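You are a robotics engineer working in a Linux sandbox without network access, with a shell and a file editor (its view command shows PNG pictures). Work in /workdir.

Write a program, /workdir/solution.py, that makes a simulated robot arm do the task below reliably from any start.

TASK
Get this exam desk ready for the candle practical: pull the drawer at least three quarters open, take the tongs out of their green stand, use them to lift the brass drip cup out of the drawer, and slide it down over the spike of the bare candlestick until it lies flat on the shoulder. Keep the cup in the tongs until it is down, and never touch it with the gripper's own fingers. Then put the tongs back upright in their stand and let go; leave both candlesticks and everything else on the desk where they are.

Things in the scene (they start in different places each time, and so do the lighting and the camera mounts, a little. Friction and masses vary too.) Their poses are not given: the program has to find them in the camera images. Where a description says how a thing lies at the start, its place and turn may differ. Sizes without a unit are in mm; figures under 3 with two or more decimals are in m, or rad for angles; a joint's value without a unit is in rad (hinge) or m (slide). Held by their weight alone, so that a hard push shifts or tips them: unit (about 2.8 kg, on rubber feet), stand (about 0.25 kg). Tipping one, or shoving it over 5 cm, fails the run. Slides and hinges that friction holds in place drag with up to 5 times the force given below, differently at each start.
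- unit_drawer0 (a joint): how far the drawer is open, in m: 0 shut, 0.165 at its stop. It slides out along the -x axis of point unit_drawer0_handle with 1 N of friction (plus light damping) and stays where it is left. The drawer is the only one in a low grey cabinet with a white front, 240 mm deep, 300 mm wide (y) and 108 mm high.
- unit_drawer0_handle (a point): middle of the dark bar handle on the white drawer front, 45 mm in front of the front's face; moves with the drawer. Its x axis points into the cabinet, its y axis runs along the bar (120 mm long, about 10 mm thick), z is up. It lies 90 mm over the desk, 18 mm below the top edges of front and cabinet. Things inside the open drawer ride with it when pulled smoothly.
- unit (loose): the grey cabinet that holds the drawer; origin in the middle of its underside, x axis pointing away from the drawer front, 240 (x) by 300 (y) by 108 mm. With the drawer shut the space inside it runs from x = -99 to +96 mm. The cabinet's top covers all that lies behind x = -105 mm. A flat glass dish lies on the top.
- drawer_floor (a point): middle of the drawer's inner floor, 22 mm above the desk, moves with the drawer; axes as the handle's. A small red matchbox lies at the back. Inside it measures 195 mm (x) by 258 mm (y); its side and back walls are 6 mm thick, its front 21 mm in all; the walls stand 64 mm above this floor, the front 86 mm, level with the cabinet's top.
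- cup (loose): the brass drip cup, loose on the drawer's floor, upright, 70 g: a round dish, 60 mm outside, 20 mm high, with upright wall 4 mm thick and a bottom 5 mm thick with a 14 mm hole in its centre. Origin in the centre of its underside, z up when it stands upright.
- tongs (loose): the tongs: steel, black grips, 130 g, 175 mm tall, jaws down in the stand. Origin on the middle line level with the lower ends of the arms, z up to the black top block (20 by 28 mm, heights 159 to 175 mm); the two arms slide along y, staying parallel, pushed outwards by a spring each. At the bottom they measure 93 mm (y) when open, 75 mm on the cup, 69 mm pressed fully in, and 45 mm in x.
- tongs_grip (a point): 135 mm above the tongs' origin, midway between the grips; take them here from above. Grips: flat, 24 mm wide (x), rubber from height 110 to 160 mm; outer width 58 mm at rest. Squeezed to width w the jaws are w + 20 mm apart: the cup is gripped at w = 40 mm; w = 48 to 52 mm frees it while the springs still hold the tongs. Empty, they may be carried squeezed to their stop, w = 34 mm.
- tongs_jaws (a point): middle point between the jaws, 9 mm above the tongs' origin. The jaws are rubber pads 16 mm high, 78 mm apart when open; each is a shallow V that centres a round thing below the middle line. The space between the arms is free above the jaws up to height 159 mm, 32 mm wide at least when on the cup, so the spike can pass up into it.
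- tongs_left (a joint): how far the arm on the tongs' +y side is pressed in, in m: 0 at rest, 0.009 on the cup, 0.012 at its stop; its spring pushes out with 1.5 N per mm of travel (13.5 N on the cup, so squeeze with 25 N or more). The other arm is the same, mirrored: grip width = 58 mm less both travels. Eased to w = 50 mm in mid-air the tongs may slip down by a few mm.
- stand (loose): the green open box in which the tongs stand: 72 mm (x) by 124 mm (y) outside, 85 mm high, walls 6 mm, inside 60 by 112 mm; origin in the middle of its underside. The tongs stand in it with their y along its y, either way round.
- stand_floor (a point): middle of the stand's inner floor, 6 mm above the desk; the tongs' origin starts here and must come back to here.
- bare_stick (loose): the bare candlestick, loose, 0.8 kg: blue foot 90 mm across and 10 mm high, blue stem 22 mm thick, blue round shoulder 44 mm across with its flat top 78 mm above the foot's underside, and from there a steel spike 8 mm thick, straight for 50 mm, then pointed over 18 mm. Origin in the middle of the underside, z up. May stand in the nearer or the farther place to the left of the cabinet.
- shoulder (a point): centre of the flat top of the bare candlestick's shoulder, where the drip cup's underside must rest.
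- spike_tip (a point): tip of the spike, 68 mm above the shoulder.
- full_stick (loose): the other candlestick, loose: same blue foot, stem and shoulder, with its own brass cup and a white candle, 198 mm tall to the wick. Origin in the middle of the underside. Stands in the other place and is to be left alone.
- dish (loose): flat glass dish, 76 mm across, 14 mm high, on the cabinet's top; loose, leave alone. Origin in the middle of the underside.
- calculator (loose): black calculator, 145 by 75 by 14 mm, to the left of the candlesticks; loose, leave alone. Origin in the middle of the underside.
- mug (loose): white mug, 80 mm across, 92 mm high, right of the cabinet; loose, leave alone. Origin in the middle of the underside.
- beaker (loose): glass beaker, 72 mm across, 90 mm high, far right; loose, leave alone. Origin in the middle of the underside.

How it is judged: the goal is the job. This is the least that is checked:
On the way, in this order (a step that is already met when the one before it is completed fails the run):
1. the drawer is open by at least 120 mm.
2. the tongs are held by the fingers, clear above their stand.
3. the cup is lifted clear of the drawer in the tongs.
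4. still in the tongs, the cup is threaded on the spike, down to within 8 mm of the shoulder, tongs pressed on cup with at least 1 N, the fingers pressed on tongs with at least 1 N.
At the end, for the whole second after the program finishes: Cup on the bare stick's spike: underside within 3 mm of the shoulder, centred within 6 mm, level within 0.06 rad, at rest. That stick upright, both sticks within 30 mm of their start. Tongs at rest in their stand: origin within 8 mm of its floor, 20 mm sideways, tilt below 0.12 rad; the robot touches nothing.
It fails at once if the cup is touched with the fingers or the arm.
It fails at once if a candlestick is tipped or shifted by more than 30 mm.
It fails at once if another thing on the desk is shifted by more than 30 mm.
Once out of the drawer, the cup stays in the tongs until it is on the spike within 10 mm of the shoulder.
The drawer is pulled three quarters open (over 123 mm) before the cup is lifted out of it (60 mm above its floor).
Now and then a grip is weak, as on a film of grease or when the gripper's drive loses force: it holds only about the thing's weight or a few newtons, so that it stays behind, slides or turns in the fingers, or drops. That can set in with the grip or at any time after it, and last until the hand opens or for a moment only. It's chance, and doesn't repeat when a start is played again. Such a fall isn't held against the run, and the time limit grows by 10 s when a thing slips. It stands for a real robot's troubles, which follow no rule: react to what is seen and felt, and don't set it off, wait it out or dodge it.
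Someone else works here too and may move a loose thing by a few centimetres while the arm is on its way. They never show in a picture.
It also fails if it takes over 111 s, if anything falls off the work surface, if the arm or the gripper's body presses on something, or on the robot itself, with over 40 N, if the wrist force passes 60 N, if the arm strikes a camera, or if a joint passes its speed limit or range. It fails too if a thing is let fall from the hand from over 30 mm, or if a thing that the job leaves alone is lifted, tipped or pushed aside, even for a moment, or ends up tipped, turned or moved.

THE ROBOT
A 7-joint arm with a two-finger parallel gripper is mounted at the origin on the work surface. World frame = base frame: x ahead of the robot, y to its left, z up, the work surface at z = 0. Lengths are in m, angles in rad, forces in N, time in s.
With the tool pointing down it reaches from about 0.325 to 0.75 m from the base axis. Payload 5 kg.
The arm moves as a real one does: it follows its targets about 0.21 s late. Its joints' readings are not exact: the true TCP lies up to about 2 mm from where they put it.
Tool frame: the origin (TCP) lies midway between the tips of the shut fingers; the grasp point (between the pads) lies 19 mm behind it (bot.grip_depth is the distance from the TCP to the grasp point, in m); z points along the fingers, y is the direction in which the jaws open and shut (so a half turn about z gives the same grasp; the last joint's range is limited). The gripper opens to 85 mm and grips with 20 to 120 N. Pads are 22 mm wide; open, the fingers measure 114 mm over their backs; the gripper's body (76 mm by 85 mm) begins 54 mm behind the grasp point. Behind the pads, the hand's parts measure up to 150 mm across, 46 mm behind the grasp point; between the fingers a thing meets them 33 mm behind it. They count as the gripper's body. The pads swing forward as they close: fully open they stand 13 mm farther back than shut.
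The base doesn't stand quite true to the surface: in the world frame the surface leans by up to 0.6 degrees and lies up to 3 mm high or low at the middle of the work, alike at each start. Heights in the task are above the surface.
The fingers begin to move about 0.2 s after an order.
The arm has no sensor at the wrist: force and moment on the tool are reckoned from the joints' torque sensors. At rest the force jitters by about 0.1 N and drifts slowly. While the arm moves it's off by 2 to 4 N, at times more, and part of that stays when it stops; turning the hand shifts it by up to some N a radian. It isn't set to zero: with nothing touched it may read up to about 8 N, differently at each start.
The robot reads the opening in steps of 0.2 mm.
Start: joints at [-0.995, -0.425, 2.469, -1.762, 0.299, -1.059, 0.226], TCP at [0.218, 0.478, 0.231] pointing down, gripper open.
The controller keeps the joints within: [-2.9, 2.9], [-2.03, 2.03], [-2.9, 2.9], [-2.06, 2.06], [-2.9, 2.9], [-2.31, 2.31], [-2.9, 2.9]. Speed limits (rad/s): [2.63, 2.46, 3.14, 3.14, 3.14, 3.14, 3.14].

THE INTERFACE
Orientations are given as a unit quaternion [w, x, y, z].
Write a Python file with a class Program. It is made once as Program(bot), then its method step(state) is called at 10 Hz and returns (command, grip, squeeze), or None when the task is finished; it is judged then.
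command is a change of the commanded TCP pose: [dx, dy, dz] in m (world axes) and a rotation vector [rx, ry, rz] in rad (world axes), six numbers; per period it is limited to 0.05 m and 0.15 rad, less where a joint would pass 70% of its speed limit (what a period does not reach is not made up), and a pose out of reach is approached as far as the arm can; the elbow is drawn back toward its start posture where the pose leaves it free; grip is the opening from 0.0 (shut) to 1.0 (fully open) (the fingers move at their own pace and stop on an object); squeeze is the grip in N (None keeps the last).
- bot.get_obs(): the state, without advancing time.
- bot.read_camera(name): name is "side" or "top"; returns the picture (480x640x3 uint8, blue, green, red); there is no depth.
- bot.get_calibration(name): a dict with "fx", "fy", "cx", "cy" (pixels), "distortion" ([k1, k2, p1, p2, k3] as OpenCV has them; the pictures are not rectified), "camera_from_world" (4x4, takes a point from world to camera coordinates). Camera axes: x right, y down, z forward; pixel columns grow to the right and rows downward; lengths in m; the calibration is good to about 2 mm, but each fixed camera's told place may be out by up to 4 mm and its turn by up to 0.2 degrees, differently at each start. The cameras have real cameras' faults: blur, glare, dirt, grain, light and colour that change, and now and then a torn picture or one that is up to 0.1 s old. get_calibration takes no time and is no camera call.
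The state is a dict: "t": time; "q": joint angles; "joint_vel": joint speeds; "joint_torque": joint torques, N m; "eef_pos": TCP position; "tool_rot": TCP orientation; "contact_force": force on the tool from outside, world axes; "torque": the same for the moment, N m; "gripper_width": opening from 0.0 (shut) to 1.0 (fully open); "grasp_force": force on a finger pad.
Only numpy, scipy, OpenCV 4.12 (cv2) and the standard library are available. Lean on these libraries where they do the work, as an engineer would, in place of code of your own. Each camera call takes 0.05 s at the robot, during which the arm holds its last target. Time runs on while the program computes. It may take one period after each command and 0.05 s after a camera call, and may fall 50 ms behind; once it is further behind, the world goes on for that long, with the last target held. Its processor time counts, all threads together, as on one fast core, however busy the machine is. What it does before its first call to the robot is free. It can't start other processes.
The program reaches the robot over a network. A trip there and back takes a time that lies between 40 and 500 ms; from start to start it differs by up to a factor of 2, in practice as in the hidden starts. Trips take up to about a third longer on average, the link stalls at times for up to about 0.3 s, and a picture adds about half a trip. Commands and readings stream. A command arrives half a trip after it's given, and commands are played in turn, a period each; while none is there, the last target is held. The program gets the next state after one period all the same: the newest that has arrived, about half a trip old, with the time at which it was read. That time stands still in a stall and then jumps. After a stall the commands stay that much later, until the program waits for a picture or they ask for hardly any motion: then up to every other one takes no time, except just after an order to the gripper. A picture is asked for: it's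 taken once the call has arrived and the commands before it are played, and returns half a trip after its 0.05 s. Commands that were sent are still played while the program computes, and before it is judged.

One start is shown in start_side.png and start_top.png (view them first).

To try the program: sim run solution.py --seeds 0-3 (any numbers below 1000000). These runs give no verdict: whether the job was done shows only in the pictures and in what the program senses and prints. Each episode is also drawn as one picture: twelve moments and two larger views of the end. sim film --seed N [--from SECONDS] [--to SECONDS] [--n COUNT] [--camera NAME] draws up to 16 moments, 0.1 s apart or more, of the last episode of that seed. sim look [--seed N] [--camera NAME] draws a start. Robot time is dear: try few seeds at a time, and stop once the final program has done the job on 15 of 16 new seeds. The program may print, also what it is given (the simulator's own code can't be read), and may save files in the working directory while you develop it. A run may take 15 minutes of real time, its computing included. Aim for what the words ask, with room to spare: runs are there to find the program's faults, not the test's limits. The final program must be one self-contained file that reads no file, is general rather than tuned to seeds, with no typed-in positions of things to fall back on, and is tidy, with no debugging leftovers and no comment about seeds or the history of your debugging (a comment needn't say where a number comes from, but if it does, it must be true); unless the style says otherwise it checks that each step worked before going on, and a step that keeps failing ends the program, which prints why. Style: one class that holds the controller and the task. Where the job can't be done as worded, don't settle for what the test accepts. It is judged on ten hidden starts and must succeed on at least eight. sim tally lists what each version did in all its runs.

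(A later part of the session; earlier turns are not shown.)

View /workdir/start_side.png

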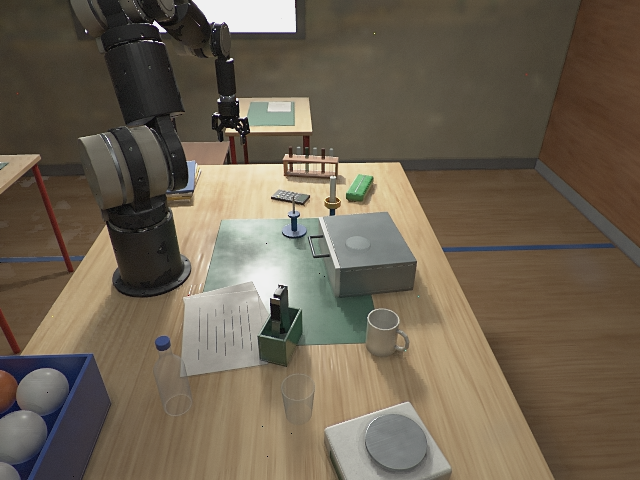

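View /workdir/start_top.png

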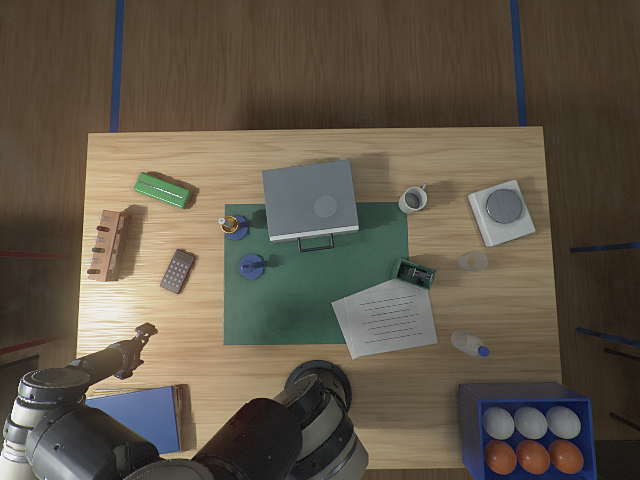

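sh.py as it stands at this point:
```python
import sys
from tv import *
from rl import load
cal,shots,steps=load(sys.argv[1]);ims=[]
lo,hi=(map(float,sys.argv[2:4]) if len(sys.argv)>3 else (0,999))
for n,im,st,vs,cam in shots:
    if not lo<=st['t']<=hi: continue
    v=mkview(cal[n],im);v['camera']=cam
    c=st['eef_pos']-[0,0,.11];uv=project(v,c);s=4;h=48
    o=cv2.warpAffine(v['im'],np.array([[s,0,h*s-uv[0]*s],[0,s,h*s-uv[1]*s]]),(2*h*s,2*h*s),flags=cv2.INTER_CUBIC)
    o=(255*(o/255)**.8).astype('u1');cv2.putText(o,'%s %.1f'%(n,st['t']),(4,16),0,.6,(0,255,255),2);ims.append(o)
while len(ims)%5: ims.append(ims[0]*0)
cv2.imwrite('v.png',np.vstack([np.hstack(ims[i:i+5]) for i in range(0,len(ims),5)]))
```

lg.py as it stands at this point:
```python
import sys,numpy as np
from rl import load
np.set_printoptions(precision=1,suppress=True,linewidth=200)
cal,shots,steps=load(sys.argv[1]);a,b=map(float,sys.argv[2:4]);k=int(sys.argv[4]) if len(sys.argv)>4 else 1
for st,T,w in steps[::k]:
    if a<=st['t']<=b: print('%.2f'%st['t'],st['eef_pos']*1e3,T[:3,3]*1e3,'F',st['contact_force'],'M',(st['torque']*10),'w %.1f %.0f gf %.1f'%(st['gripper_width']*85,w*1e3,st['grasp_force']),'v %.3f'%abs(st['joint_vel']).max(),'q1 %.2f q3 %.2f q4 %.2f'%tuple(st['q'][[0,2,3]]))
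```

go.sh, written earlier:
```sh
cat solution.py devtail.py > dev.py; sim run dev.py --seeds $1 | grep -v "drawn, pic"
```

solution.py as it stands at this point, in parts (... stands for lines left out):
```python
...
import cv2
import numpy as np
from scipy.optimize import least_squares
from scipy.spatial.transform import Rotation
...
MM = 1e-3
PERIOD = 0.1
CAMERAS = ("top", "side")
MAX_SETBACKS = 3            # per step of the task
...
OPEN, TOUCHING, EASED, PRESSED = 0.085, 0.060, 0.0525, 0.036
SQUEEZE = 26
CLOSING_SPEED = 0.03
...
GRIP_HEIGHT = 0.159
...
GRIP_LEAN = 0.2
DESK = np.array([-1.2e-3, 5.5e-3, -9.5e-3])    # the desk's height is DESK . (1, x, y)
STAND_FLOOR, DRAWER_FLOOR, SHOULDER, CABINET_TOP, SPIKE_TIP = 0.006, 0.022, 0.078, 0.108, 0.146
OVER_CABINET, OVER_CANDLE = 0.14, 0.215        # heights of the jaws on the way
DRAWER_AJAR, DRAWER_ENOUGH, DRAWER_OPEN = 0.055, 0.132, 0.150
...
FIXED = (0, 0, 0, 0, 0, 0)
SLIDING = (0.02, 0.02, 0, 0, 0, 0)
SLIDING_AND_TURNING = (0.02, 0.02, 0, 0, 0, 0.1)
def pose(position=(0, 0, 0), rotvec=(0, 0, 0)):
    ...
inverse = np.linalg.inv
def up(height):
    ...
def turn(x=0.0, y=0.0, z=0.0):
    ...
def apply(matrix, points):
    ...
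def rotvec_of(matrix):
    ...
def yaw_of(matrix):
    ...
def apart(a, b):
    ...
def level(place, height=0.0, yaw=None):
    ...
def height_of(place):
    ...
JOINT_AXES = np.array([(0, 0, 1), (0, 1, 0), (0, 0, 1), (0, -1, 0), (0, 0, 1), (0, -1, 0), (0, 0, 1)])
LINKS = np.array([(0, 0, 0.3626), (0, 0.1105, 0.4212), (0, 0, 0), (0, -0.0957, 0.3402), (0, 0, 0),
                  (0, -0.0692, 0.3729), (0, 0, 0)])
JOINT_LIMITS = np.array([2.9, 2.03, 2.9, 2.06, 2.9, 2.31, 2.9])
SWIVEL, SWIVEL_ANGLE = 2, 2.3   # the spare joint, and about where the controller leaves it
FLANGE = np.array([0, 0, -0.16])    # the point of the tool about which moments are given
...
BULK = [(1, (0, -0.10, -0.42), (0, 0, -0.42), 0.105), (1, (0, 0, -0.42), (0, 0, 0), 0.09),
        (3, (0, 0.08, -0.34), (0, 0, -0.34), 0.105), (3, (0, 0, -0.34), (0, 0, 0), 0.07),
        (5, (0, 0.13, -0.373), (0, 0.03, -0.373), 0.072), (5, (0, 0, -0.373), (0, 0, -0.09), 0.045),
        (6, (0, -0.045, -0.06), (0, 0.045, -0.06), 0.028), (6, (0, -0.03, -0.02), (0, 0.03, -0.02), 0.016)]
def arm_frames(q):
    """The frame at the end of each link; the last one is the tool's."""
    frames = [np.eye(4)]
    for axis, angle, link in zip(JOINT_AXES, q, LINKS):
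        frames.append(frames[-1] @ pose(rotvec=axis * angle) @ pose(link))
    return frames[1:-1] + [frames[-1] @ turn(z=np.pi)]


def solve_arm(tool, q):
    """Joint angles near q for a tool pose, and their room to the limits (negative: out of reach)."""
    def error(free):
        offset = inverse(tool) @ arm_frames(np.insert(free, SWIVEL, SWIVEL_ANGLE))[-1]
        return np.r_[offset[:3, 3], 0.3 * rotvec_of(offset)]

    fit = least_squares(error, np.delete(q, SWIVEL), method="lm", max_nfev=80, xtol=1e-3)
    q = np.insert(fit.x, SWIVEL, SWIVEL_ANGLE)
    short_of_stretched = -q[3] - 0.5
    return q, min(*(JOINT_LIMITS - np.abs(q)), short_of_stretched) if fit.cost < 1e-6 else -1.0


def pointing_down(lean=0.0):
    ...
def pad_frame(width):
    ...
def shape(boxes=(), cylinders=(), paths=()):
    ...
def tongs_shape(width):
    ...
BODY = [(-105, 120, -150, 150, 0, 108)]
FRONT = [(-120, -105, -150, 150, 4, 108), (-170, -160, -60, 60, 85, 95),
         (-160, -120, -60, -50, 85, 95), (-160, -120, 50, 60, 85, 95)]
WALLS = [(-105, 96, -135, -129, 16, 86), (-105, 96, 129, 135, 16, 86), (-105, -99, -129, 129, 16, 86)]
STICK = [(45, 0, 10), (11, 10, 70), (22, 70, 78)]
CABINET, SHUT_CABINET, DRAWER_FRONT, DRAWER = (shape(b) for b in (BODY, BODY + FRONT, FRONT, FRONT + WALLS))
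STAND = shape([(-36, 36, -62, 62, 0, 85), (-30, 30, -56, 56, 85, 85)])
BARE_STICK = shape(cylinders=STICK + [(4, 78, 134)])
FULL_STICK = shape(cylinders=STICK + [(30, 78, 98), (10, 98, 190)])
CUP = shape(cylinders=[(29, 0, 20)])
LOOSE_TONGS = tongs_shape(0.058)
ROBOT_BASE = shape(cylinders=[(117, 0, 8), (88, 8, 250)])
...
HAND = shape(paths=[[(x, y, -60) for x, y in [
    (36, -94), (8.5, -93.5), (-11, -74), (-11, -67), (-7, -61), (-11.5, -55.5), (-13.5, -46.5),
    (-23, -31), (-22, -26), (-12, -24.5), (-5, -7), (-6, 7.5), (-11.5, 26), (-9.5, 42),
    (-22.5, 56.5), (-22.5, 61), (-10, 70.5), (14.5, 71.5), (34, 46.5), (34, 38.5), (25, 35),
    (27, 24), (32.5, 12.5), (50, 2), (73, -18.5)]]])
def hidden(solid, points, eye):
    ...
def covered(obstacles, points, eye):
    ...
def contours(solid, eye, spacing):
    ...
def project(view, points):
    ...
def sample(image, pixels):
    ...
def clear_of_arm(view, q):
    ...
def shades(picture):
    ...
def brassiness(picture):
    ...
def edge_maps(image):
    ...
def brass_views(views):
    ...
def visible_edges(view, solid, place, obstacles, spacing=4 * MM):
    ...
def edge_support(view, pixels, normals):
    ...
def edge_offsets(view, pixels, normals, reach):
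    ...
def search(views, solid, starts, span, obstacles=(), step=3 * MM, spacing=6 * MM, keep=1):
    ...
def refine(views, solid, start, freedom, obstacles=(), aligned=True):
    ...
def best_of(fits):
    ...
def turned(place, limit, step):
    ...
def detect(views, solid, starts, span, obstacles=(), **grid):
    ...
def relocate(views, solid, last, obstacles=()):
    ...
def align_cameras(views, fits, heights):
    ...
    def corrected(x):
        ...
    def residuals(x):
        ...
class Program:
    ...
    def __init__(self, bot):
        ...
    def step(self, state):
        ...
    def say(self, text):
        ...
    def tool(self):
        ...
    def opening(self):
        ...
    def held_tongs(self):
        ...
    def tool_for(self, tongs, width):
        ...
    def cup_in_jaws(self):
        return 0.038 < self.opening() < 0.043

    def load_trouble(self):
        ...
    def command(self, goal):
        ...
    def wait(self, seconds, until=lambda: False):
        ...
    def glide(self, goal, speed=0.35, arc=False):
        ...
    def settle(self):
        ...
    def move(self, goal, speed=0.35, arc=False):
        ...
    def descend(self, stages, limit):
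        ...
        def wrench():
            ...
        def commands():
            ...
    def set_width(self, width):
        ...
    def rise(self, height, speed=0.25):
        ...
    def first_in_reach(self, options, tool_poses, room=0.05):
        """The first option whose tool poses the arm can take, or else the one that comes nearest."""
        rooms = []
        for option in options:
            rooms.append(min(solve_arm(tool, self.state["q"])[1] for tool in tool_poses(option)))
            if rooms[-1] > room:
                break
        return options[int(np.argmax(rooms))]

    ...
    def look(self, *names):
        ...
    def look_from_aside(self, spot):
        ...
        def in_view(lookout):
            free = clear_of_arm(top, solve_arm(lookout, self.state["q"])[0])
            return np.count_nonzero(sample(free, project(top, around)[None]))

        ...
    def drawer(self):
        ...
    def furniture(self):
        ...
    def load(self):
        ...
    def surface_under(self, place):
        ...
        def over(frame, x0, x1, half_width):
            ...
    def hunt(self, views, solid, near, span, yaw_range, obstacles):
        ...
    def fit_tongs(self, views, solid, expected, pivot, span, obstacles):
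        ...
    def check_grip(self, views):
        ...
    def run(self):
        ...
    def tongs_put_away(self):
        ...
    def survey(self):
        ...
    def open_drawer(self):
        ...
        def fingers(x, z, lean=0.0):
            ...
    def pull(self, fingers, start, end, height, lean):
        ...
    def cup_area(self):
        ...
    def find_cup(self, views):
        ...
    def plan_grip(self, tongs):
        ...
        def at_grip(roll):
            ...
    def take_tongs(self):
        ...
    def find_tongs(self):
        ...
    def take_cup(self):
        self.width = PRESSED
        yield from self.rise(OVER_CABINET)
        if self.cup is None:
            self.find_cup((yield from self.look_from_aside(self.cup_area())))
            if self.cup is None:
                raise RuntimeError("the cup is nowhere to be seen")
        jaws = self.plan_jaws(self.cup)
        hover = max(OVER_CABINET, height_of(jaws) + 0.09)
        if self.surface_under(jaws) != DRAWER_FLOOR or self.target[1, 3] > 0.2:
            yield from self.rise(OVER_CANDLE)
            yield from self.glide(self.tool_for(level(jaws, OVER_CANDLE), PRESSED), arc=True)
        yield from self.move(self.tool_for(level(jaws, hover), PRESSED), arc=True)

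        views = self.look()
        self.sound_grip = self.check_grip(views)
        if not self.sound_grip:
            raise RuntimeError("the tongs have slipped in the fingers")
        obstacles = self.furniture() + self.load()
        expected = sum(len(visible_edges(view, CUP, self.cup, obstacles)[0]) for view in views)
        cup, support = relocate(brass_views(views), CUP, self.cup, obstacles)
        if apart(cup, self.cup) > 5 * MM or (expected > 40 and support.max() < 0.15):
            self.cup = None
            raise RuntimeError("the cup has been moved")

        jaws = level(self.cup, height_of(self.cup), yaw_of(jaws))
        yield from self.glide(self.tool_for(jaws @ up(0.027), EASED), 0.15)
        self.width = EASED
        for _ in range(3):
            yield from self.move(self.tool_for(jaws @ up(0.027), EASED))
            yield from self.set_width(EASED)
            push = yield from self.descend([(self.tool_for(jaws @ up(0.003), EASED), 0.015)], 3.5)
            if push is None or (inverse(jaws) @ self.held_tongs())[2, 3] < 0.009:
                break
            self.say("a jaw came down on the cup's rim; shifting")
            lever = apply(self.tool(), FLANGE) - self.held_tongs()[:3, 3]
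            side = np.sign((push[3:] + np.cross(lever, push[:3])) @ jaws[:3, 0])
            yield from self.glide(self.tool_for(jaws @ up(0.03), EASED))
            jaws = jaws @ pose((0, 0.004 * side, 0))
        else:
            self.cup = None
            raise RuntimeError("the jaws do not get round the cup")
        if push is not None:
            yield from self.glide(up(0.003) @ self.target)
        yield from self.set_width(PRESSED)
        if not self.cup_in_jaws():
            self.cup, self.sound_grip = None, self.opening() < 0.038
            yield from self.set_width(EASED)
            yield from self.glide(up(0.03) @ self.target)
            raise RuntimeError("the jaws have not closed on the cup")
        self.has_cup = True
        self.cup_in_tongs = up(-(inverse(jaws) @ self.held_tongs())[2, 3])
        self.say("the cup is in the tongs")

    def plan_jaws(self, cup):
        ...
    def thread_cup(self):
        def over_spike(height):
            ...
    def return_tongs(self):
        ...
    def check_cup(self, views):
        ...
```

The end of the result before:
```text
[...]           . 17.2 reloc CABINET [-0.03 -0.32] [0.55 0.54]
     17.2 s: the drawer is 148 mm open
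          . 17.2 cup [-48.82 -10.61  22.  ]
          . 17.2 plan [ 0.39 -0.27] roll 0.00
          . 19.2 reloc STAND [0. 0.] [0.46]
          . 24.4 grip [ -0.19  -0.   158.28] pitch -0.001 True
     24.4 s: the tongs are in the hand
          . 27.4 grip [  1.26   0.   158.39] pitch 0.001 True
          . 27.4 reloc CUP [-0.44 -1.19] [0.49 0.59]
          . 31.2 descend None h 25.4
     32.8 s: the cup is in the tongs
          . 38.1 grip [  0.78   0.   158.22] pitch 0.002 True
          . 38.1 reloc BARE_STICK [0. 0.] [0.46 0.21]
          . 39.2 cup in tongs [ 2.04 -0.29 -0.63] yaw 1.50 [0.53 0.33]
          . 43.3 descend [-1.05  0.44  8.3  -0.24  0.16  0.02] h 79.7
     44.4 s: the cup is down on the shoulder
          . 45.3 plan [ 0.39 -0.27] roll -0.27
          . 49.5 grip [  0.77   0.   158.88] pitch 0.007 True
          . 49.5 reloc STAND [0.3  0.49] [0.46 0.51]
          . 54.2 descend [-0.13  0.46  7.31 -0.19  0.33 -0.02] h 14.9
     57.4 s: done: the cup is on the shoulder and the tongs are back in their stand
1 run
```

```bash
cd /workdir; python3 sh.py 7813 24 99; ls -t pics | head -1; python3 lg.py 7813 39 45 2
```

View /workdir/v.png

```text
film_22_1.png
39.13 [524.  330.1 290.2] [524.  329.8 289.7] F [ 2.3 -1.4 -2.5] M [ 1.5 -1.  -1.9] w 38.6 36 gf 26.4 v 0.036 q1 -1.84 q3 2.62 q4 -1.04
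39.33 [524.1 329.9 290. ] [524.  329.8 286.9] F [ 2.2 -1.3 -2.4] M [ 1.5 -1.  -1.9] w 38.6 36 gf 26.4 v 0.032 q1 -1.83 q3 2.62 q4 -1.04
39.53 [524.1 330.  289.7] [524.  329.8 284.1] F [ 2.1 -1.4 -2.2] M [ 1.5 -0.9 -1.9] w 38.6 36 gf 26.4 v 0.028 q1 -1.83 q3 2.61 q4 -1.04
39.73 [524.1 330.  287.7] [524.  329.8 281.4] F [ 2.  -1.  -2.8] M [ 1.4 -0.8 -1.8] w 38.6 36 gf 26.4 v 0.034 q1 -1.83 q3 2.61 q4 -1.05
39.93 [524. 330. 285.] [524.  329.8 278.6] F [ 1.5 -1.6 -2.7] M [ 1.2 -0.7 -1.5] w 38.6 36 gf 26.4 v 0.037 q1 -1.83 q3 2.60 q4 -1.06
40.13 [524.  330.  282.3] [524.  329.8 275.8] F [ 1.5 -1.5 -2.7] M [ 1.2 -0.6 -1.5] w 38.6 36 gf 26.4 v 0.037 q1 -1.83 q3 2.60 q4 -1.06
40.33 [524.  330.  279.6] [524.  329.8 273.1] F [ 0.8 -1.5 -3.2] M [ 1.  -0.2 -1. ] w 38.6 36 gf 26.4 v 0.037 q1 -1.82 q3 2.59 q4 -1.07
40.53 [524.  330.  276.8] [524.  329.8 267.7] F [ 1.1 -1.1 -2.7] M [ 1.4 -0.4 -1.2] w 38.6 36 gf 26.4 v 0.037 q1 -1.82 q3 2.59 q4 -1.07
40.73 [524. 330. 274.] [524.  329.8 259.7] F [ 1.5 -1.4 -2.8] M [ 1.3 -0.5 -1.3] w 38.6 36 gf 26.4 v 0.036 q1 -1.82 q3 2.59 q4 -1.08
40.93 [524.1 330.  269.7] [524.  329.8 251.7] F [ 2.1 -1.4 -2.6] M [ 1.4 -0.9 -1.9] w 38.6 36 gf 26.4 v 0.084 q1 -1.82 q3 2.59 q4 -1.09
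41.13 [524.2 329.8 262.2] [524.  329.8 243.7] F [ 2.3 -1.7 -2.7] M [ 1.2 -0.8 -2.1] w 38.6 36 gf 26.4 v 0.098 q1 -1.82 q3 2.59 q4 -1.11
41.33 [524.3 329.7 254.3] [524.  329.8 235.7] F [ 1.8 -1.4 -2.3] M [ 1.6 -0.9 -1.7] w 38.6 36 gf 26.4 v 0.099 q1 -1.81 q3 2.59 q4 -1.12
41.53 [524.1 329.9 246.3] [524.  329.8 230.1] F [ 1.1 -0.7 -2.2] M [ 1.9 -0.5 -1. ] w 38.6 36 gf 26.4 v 0.098 q1 -1.81 q3 2.59 q4 -1.14
41.73 [524.1 330.  238.2] [524.  329.8 227. ] F [ 1.  -1.8 -2. ] M [ 1.7 -0.6 -1.2] w 38.6 36 gf 26.4 v 0.096 q1 -1.81 q3 2.59 q4 -1.15
41.93 [524.  329.9 231.6] [524.  329.8 223.8] F [ 1.6 -1.7 -2.6] M [ 1.2 -0.7 -1.7] w 38.6 36 gf 26.4 v 0.055 q1 -1.81 q3 2.60 q4 -1.16
42.13 [524.1 330.  228.2] [524.  329.8 220.7] F [ 1.6 -1.8 -2.2] M [ 1.3 -0.7 -1.7] w 38.6 36 gf 26.4 v 0.040 q1 -1.81 q3 2.60 q4 -1.17
42.33 [524.1 330.  225.1] [524.  329.8 219.7] F [ 1.6 -1.7 -2.3] M [ 1.4 -0.7 -1.6] w 38.6 36 gf 26.4 v 0.036 q1 -1.81 q3 2.60 q4 -1.17
42.53 [524.  329.9 221.8] [524.  329.8 218.8] F [ 1.5 -1.3 -3.2] M [ 1.2 -0.5 -1.4] w 38.6 36 gf 26.4 v 0.028 q1 -1.81 q3 2.60 q4 -1.18
42.73 [524.  330.  220.2] [524.  329.8 217.8] F [ 1.  -1.4 -3.3] M [ 0.8 -0.3 -1.2] w 38.6 36 gf 26.4 v 0.015 q1 -1.81 q3 2.60 q4 -1.18
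42.93 [524.  330.  219.3] [524.  329.8 216.8] F [ 0.8 -1.8 -3.5] M [ 0.7 -0.1 -1.1] w 38.6 36 gf 26.4 v 0.011 q1 -1.81 q3 2.60 q4 -1.18
43.13 [524.  330.1 218.2] [524.  329.8 215.9] F [ 0.7 -1.8 -3.2] M [ 0.8 -0.1 -0.9] w 38.6 36 gf 26.4 v 0.012 q1 -1.81 q3 2.60 q4 -1.19
43.33 [524.  330.1 217.6] [524.  330.  217.7] F [-0.6 -1.7 11. ] M [-4.8  4.2 -1. ] w 38.6 52 gf 25.9 v 0.007 q1 -1.81 q3 2.60 q4 -1.19
43.53 [524.1 330.2 217. ] [524.  330.  217.7] F [-0.1 -1.2 11.7] M [-4.   4.  -1.2] w 38.6 52 gf 24.8 v 0.002 q1 -1.81 q3 2.60 q4 -1.19
43.73 [523.9 330.3 217.1] [524.  330.  217.7] F [ 1.2 -1.4 -2.7] M [ 0.  -0.2 -1.5] w 42.0 52 gf 11.6 v 0.007 q1 -1.81 q3 2.60 q4 -1.19
43.93 [524.  330.2 217.5] [524.  330.  224.7] F [ 1.4 -2.  -2.7] M [ 0.2 -0.3 -1.5] w 52.6 52 gf 3.8 v 0.006 q1 -1.81 q3 2.60 q4 -1.19
44.13 [524.  330.2 217.8] [524.  330.  238.7] F [ 1.3 -1.9 -2.5] M [ 0.4 -0.4 -1.5] w 52.6 52 gf 3.8 v 0.018 q1 -1.81 q3 2.60 q4 -1.18
44.33 [523.5 330.2 222. ] [524.  330.  245.7] F [ 1.6 -1.8 -3.6] M [-0.2 -0.3 -1.7] w 52.6 52 gf 3.8 v 0.112 q1 -1.81 q3 2.59 q4 -1.18
44.53 [523.8 330.8 234.8] [524.  330.  258.2] F [ 1.9 -2.5 -3.8] M [-1.1 -0.1 -2. ] w 52.6 46 gf 3.8 v 0.143 q1 -1.81 q3 2.59 q4 -1.16
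44.73 [523.8 331.1 244.6] [524.  330.  289.9] F [ 1.9 -2.2 -4.1] M [-1.2  0.  -1.9] w 52.6 40 gf 3.8 v 0.084 q1 -1.81 q3 2.58 q4 -1.14
44.93 [523.3 330.5 254. ] [524.  330.  325.8] F [ 2.  -2.5 -3.3] M [ 0.3 -0.5 -2.1] w 47.2 36 gf 7.7 v 0.238 q1 -1.81 q3 2.58 q4 -1.12
```

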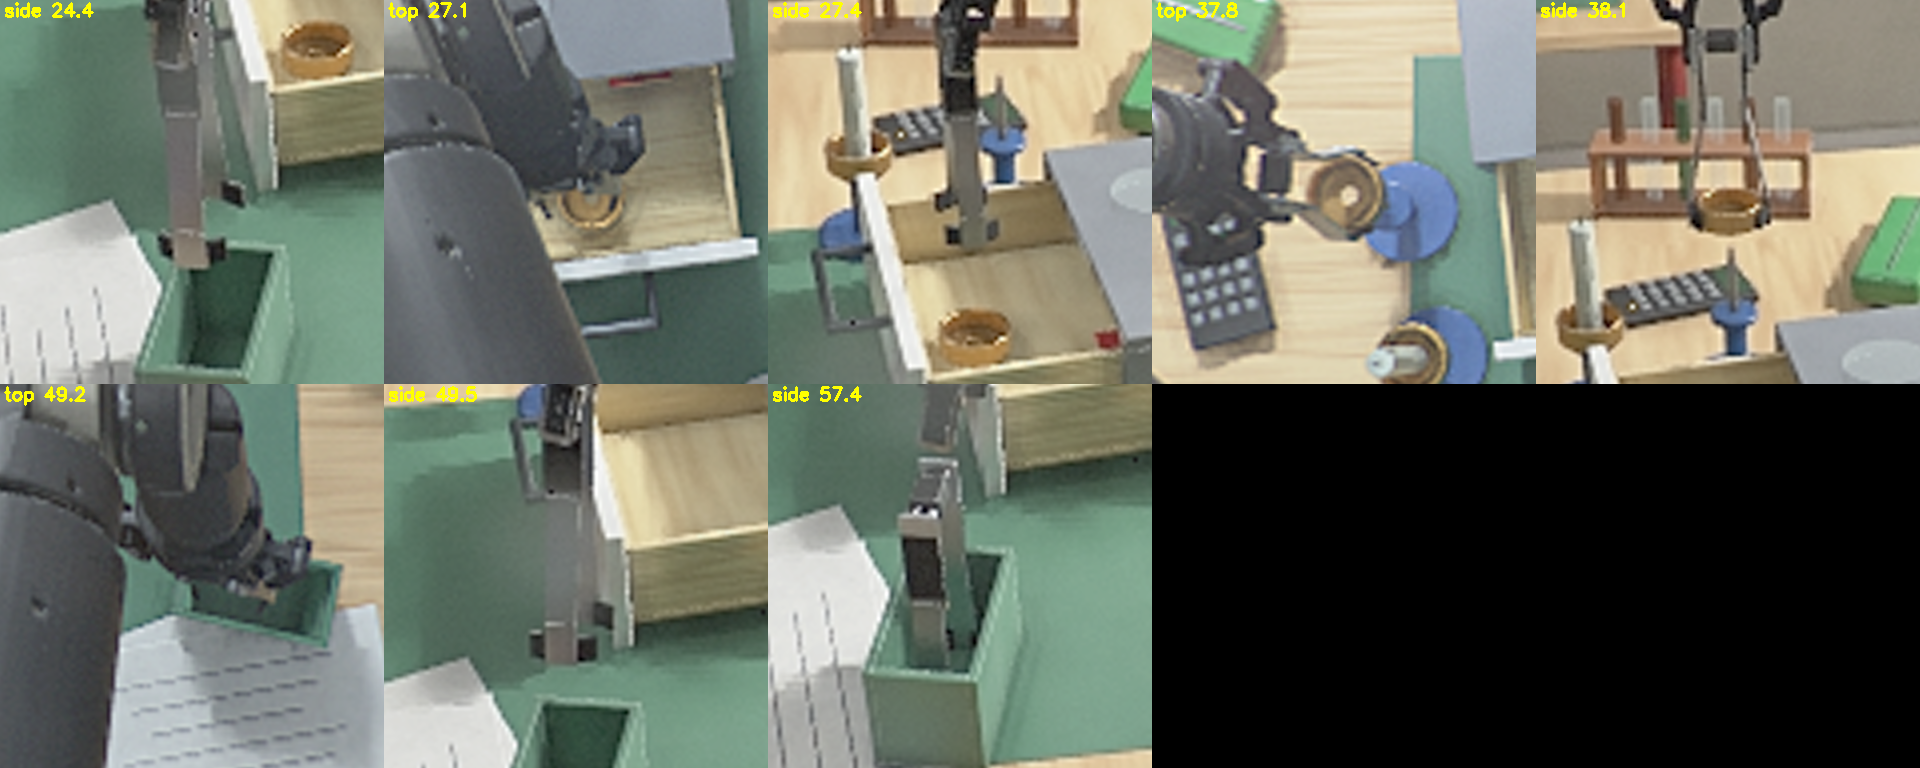

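```bash
cd /workdir; python3 - <<'E'
s=open('/workdir/solution.py').read()
s=s.replace('''def solve_arm(tool, q):
    """Joint angles near q for a tool pose,''','''def solve_arm(tool):
    """Joint angles for a downward tool pose,''')
s=s.replace('''    fit = least_squares(error, np.delete(q, SWIVEL), method="lm", max_nfev=80, xtol=1e-3)
''','''    bearing = np.arctan2(tool[1, 3], tool[0, 3])
    guess = (bearing - 2.2, -0.7, -1.5, 0.5, -1.2, bearing - np.angle(np.exp(1j * (yaw_of(tool) - 1))) - 1)
    fit = least_squares(error, guess, method="lm", max_nfev=80, xtol=1e-3)
''').replace('solve_arm(tool, self.state["q"])','solve_arm(tool)').replace('solve_arm(lookout, self.state["q"])','solve_arm(lookout)')
s=s.replace("return 0.038 < self.opening() < 0.043","return 0.0372 < self.opening() < 0.043").replace("self.opening() < 0.038\n","self.opening() < 0.04\n")
open('/workdir/solution.py','w').write(s)
E
python3 - <<'E'
import sys;sys.path.insert(0,'/workdir')
from solution import *
import time
np.set_printoptions(precision=2,suppress=True)
for p in ((.3,.3),(.33,.4),(.52,.33),(.64,.2),(.63,.4),(.72,.35)):
  print(p)
  for yaw in np.r_[1.5:3.0:0.35,1.1,.7]:
    t=time.time();r=[solve_arm(pose((*p,z+.14))@turn(z=yaw)@pointing_down(.2)) for z in(.215,.078)];print('  %.2f'%yaw,r[0][0],np.array([a[1] for a in r]),'%.3f'%(time.time()-t))
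E
sh go.sh 6; sh go.sh 2-4
```

```text
(0.3, 0.3)
  1.50 [-0.91 -0.03  2.3  -1.75 -0.   -1.57 -0.12] [0.31 0.09] 0.035
  1.85 [-0.63  0.3   2.3  -1.85 -0.25 -1.7  -0.14] [0.21 0.  ] 0.041
  2.20 [-0.6   0.3   2.3  -1.87 -0.29 -1.69 -0.46] [-1.   -0.11] 0.051
  2.55 [-0.59  0.31  2.3  -1.88 -0.32 -1.67 -0.79] [-1.   -0.25] 0.069
  2.90 [-0.6   0.31  2.3  -1.88 -0.33 -1.64 -1.14] [-1. -1.] 0.051
  1.10 [-1.05 -0.14  2.3  -1.68  0.13 -1.57  0.13] [0.38 0.16] 0.027
  0.70 [-1.13 -0.16  2.3  -1.65  0.21 -1.56  0.45] [0.41 0.18] 0.026
(0.33, 0.4)
  1.50 [-1.25 -0.56  2.3  -1.32  0.33 -1.63 -0.42] [0.6  0.49] 0.041
  1.85 [-1.16 -0.49  2.3  -1.4   0.23 -1.56 -0.7 ] [0.6  0.41] 0.036
  2.20 [-1.06 -0.4   2.3  -1.51  0.13 -1.48 -0.96] [0.55 0.31] 0.034
  2.55 [-0.96 -0.27  2.3  -1.63  0.01 -1.4  -1.2 ] [0.43 0.2 ] 0.036
  2.90 [-0.84 -0.1   2.3  -1.75 -0.12 -1.35 -1.41] [0.31 0.1 ] 0.026
  1.10 [-1.33 -0.6   2.3  -1.25  0.42 -1.68 -0.08] [0.6  0.55] 0.024
  0.70 [-1.39 -0.6   2.3  -1.23  0.49 -1.68  0.27] [0.6  0.57] 0.026
(0.52, 0.33)
  1.50 [-1.79 -0.85  2.3  -0.86  0.46 -1.76 -0.77] [0.36 0.6 ] 0.033
  1.85 [-1.7  -0.77  2.3  -1.01  0.37 -1.65 -1.1 ] [0.51 0.6 ] 0.032
  2.20 [-1.62 -0.69  2.3  -1.16  0.3  -1.52 -1.42] [0.6 0.6] 0.032
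  2.55 [-1.55 -0.59  2.3  -1.29  0.24 -1.4  -1.74] [0.6  0.52] 0.028
  2.90 [-1.5  -0.51  2.3  -1.4   0.2  -1.3  -2.06] [0.6  0.42] 0.034
  1.10 [-1.89 -0.92  2.3  -0.71  0.56 -1.87 -0.38] [0.21 0.58] 0.038
  0.70 [-1.97 -0.95  2.3  -0.61  0.67 -1.93  0.02] [0.11 0.51] 0.023
(0.64, 0.2)
  1.50 [-2.19 -1.01  2.3  -0.53  0.53 -1.86 -0.98] [0.03 0.47] 0.022
  1.85 [-2.08 -0.9   2.3  -0.77  0.43 -1.7  -1.36] [0.27 0.6 ] 0.020
  2.20 [-2.   -0.81  2.3  -0.96  0.37 -1.55 -1.71] [0.46 0.6 ] 0.018
  2.55 [-1.94 -0.72  2.3  -1.1   0.34 -1.43 -2.06] [0.6 0.6] 0.018
  2.90 [-1.92 -0.66  2.3  -1.19  0.34 -1.34 -2.42] [0.48 0.37] 0.018
  1.10 [-2.39 -1.16  2.3  -0.07  0.73 -2.1  -0.45] [-1.   0.3] 0.026
  0.70 [-2.43 -1.16  2.3  -0.07  0.8  -2.11 -0.05] [-1.    0.16] 0.025
(0.63, 0.4)
  1.50 [-2.12 -1.18  2.3  -0.08  0.66 -1.97 -0.61] [-1. -1.] 0.038
  1.85 [-2.11 -1.18  2.3  -0.08  0.62 -1.95 -0.96] [-1.   -0.26] 0.030
  2.20 [-2.1  -1.18  2.3  -0.09  0.6  -1.93 -1.31] [-1.    0.13] 0.027
  2.55 [-2.08 -1.15  2.3  -0.15  0.59 -1.88 -1.67] [-0.35  0.35] 0.026
  2.90 [-1.93 -0.99  2.3  -0.58  0.51 -1.63 -2.13] [0.08 0.49] 0.028
  1.10 [-2.16 -1.18  2.3  -0.07  0.73 -1.98 -0.21] [-1. -1.] 0.049
  0.70 [-2.2  -1.18  2.3  -0.06  0.81 -1.98  0.19] [-1. -1.] 0.048
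(0.72, 0.35)
  1.50 [-2.24 -1.2   2.3  -0.08  0.62 -1.87 -0.74] [-1. -1.] 0.045
  1.85 [-2.22 -1.2   2.3  -0.08  0.58 -1.85 -1.08] [-1. -1.] 0.046
  2.20 [-2.22 -1.19  2.3  -0.09  0.57 -1.82 -1.43] [-1. -1.] 0.038
  2.55 [-2.23 -1.19  2.3  -0.09  0.59 -1.8  -1.78] [-1.   -0.15] 0.052
  2.90 [-2.25 -1.18  2.3  -0.08  0.63 -1.77 -2.13] [-1.    0.12] 0.050
  1.10 [-2.26 -1.2   2.3  -0.07  0.68 -1.88 -0.34] [-1. -1.] 0.058
  0.70 [-2.3  -1.19  2.3  -0.06  0.76 -1.88  0.06] [-1. -1.] 0.053
seed 6: ran (65.28 s, 1.5 s of it while the program computed)
  peaks (forces smoothed over 0.04 s; joint_speed as a share of its limit): {'wrist_N': 23.27, 'joint_speed': 0.35}
  printed:
    runs/40677.pkl
          .  8.3 reloc SHUT_CABINET [0.05 1.18] [0.56 0.57]
          . 19.4 reloc CABINET [-0.35 -0.26] [0.48 0.51]
     19.4 s: the drawer is 149 mm open
          . 19.4 cup [-23.5   16.51  22.  ]
          . 19.4 plan [ 0.42 -0.42] roll -0.12
          . 21.8 reloc STAND [0. 0.] [0.52]
          . 27.4 grip [  1.4    0.   160.04] pitch -0.005 True
     27.4 s: the tongs are in the hand
          . 30.4 grip [  2.02   0.   159.72] pitch 0.008 True
          . 30.4 reloc CUP [0. 0.] [0.28 0.55]
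          . 32.6 descend [ 0.1   0.8   4.43  0.05  0.18 -0.06] h 46.2
     32.6 s: a jaw came down on the cup's rim; shifting
          . 35.8 descend None h 25.4
     37.4 s: the cup is in the tongs
          . 42.9 grip [  2.39  -0.   159.34] pitch 0.010 True
          . 42.9 reloc BARE_STICK [-0.11 -0.26] [0.36 0.43]
          . 44.0 cup in tongs [ 2.09 -0.41 -3.85] yaw 1.50 [0.52 0.24]
          . 48.7 descend [-0.49  0.81  6.76 -0.15  0.17  0.03] h 76.9
     49.8 s: the cup is down on the shoulder
          . 50.7 plan [ 0.42 -0.42] roll -0.12
          . 56.6 grip [  1.28  -0.   158.52] pitch 0.010 True
          . 56.6 reloc STAND [0. 0.] [0.   0.56]
          . 61.0 descend [ 0.16 -0.74  7.43 -0.32  0.17  0.02] h 11.7
     63.8 s: done: the cup is on the shoulder and the tongs are back in their stand
1 run
seed 2: ran (73.62 s, 1.53 s of it while the program computed)
  peaks (forces smoothed over 0.04 s; joint_speed as a share of its limit): {'wrist_N': 12.56, 'joint_speed': 0.35}
  printed:
    runs/41273.pkl
          .  8.1 reloc SHUT_CABINET [-0.27  1.07] [0.63 0.48]
          . 19.0 reloc CABINET [-0.12 -0.05] [0.54 0.54]
     19.0 s: the drawer is 148 mm open
          . 19.0 cup [-37.68  30.75  22.  ]
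          . 19.0 plan [ 0.42 -0.37] roll -0.06
          . 21.4 reloc STAND [0. 0.] [0.57]
          . 26.9 grip [ -0.39   0.   149.85] pitch 0.007 False
     26.9 s: take tongs: the tongs have slipped in the fingers
          . 26.9 plan [ 0.42 -0.37] roll -0.06
          . 28.6 grip [ -0.4    0.   149.69] pitch 0.009 False
          . 28.6 reloc STAND [0. 0.] [0.   0.58]
          . 32.3 descend [-0.18  0.77  3.27  0.09  0.06 -0.07] h 14.2
          . 35.0 plan [ 0.42 -0.36] roll -0.06
          . 36.3 reloc STAND [0. 0.] [0.57]
          . 41.7 grip [ -1.39   0.   148.36] pitch -0.005 False
     41.7 s: take tongs: the tongs have slipped in the fingers
          . 41.7 plan [ 0.42 -0.37] roll -0.06
          . 43.5 grip [ -1.43   0.   148.66] pitch -0.004 False
          . 43.5 reloc STAND [0. 0.] [0.   0.58]
          . 47.5 descend [-0.04  0.76  3.21  0.35  0.05 -0.05] h 11.7
          . 50.1 plan [ 0.42 -0.36] roll -0.06
          . 51.4 reloc STAND [0. 0.] [0.57]
          . 56.9 grip [ -1.54  -0.   148.43] pitch -0.006 False
     56.9 s: take tongs: the tongs have slipped in the fingers
          . 56.9 plan [ 0.42 -0.37] roll -0.06
          . 58.6 grip [ -1.45  -0.   148.65] pitch -0.005 False
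          . 58.6 reloc STAND [0. 0.] [0.   0.58]
          . 62.7 descend [ 0.4   1.99  3.22  0.38  0.07 -0.04] h 10.9
          . 65.4 plan [ 0.42 -0.36] roll -0.06
          . 66.7 reloc STAND [0. 0.] [0.57]
          . 72.2 grip [ -1.54  -0.   148.35] pitch -0.007 False
     72.2 s: take tongs: the tongs have slipped in the fingers
     72.2 s: giving up: 'take tongs' keeps failing
seed 3: ran (59.55 s, 1.11 s of it while the program computed)
  peaks (forces smoothed over 0.04 s; joint_speed as a share of its limit): {'wrist_N': 15.11, 'joint_speed': 0.33}
  printed:
    runs/16548.pkl
          .  6.3 reloc SHUT_CABINET [0.18 1.17] [0.64 0.55]
          . 17.8 reloc CABINET [ 0.21 -0.03] [0.58 0.55]
     17.8 s: the drawer is 150 mm open
          . 17.8 cup [-58.31 -12.59  22.  ]
          . 17.8 plan [ 0.43 -0.29] roll 0.00
          . 19.9 reloc STAND [0. 0.] [0.52]
          . 25.1 grip [  0.89  -0.   158.32] pitch 0.003 True
     25.1 s: the tongs are in the hand
          . 27.8 grip [  1.41  -0.   158.85] pitch 0.006 True
          . 27.8 reloc CUP [0. 0.] [0.26 0.4 ]
          . 32.1 descend None h 25.4
     33.7 s: the cup is in the tongs
          . 39.6 grip [  3.34   0.   159.59] pitch 0.019 True
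          . 39.6 reloc BARE_STICK [0.07 0.59] [0.42 0.34]
          . 40.7 cup in tongs [ 1.78  0.98 -1.2 ] yaw 1.85 [0.59 0.32]
          . 45.2 descend [-1.48 -0.13  6.79 -0.2   0.32 -0.03] h 78.0
     46.3 s: the cup is down on the shoulder
          . 47.2 plan [ 0.43 -0.29] roll 0.00
          . 51.4 grip [  1.39   0.   158.82] pitch 0.005 True
          . 51.4 reloc STAND [0. 0.] [0.   0.54]
          . 55.8 descend [-0.59  0.45  9.69  0.12  0.4  -0.03] h 5.6
     58.2 s: done: the cup is on the shoulder and the tongs are back in their stand
seed 4: ran (56.58 s, 1.2 s of it while the program computed)
  peaks (forces smoothed over 0.04 s; joint_speed as a share of its limit): {'wrist_N': 13.21, 'joint_speed': 0.37}
  printed:
    runs/19407.pkl
          .  5.8 reloc SHUT_CABINET [0.02 0.57] [0.63 0.45]
          . 17.1 reloc CABINET [-0.05 -0.49] [0.53 0.52]
     17.1 s: the drawer is 149 mm open
          . 17.1 cup [-37.19 -20.32  22.  ]
          . 17.1 plan [ 0.43 -0.17] roll 0.00
          . 19.2 reloc STAND [0. 0.] [0.45]
          . 24.4 grip [ -0.56  -0.   158.75] pitch -0.001 True
     24.4 s: the tongs are in the hand
          . 27.2 grip [ -0.14   0.   159.78] pitch -0.005 True
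          . 27.2 reloc CUP [ 1.47 -0.49] [0.48 0.38]
          . 30.9 descend None h 25.3
     32.5 s: the cup is in the tongs
          . 37.9 grip [  0.5    0.   158.04] pitch 0.000 True
          . 37.9 reloc BARE_STICK [0.12 0.79] [0.48 0.36]
          . 39.0 cup in tongs [-1.04  0.48  1.15] yaw 1.50 [0.41 0.41]
          . 42.7 descend [-0.57 -0.8  11.54 -0.53  0.12 -0.04] h 82.1
     43.8 s: the cup is down on the shoulder
          . 44.7 plan [ 0.43 -0.17] roll 0.00
          . 48.7 grip [ -0.61   0.   158.15] pitch -0.002 True
          . 48.7 reloc STAND [0. 0.] [0.   0.51]
          . 52.9 descend [-0.39 -0.65  8.78  0.01  0.35  0.03] h 6.1
     55.2 s: done: the cup is on the shoulder and the tongs are back in their stand
3 run
```

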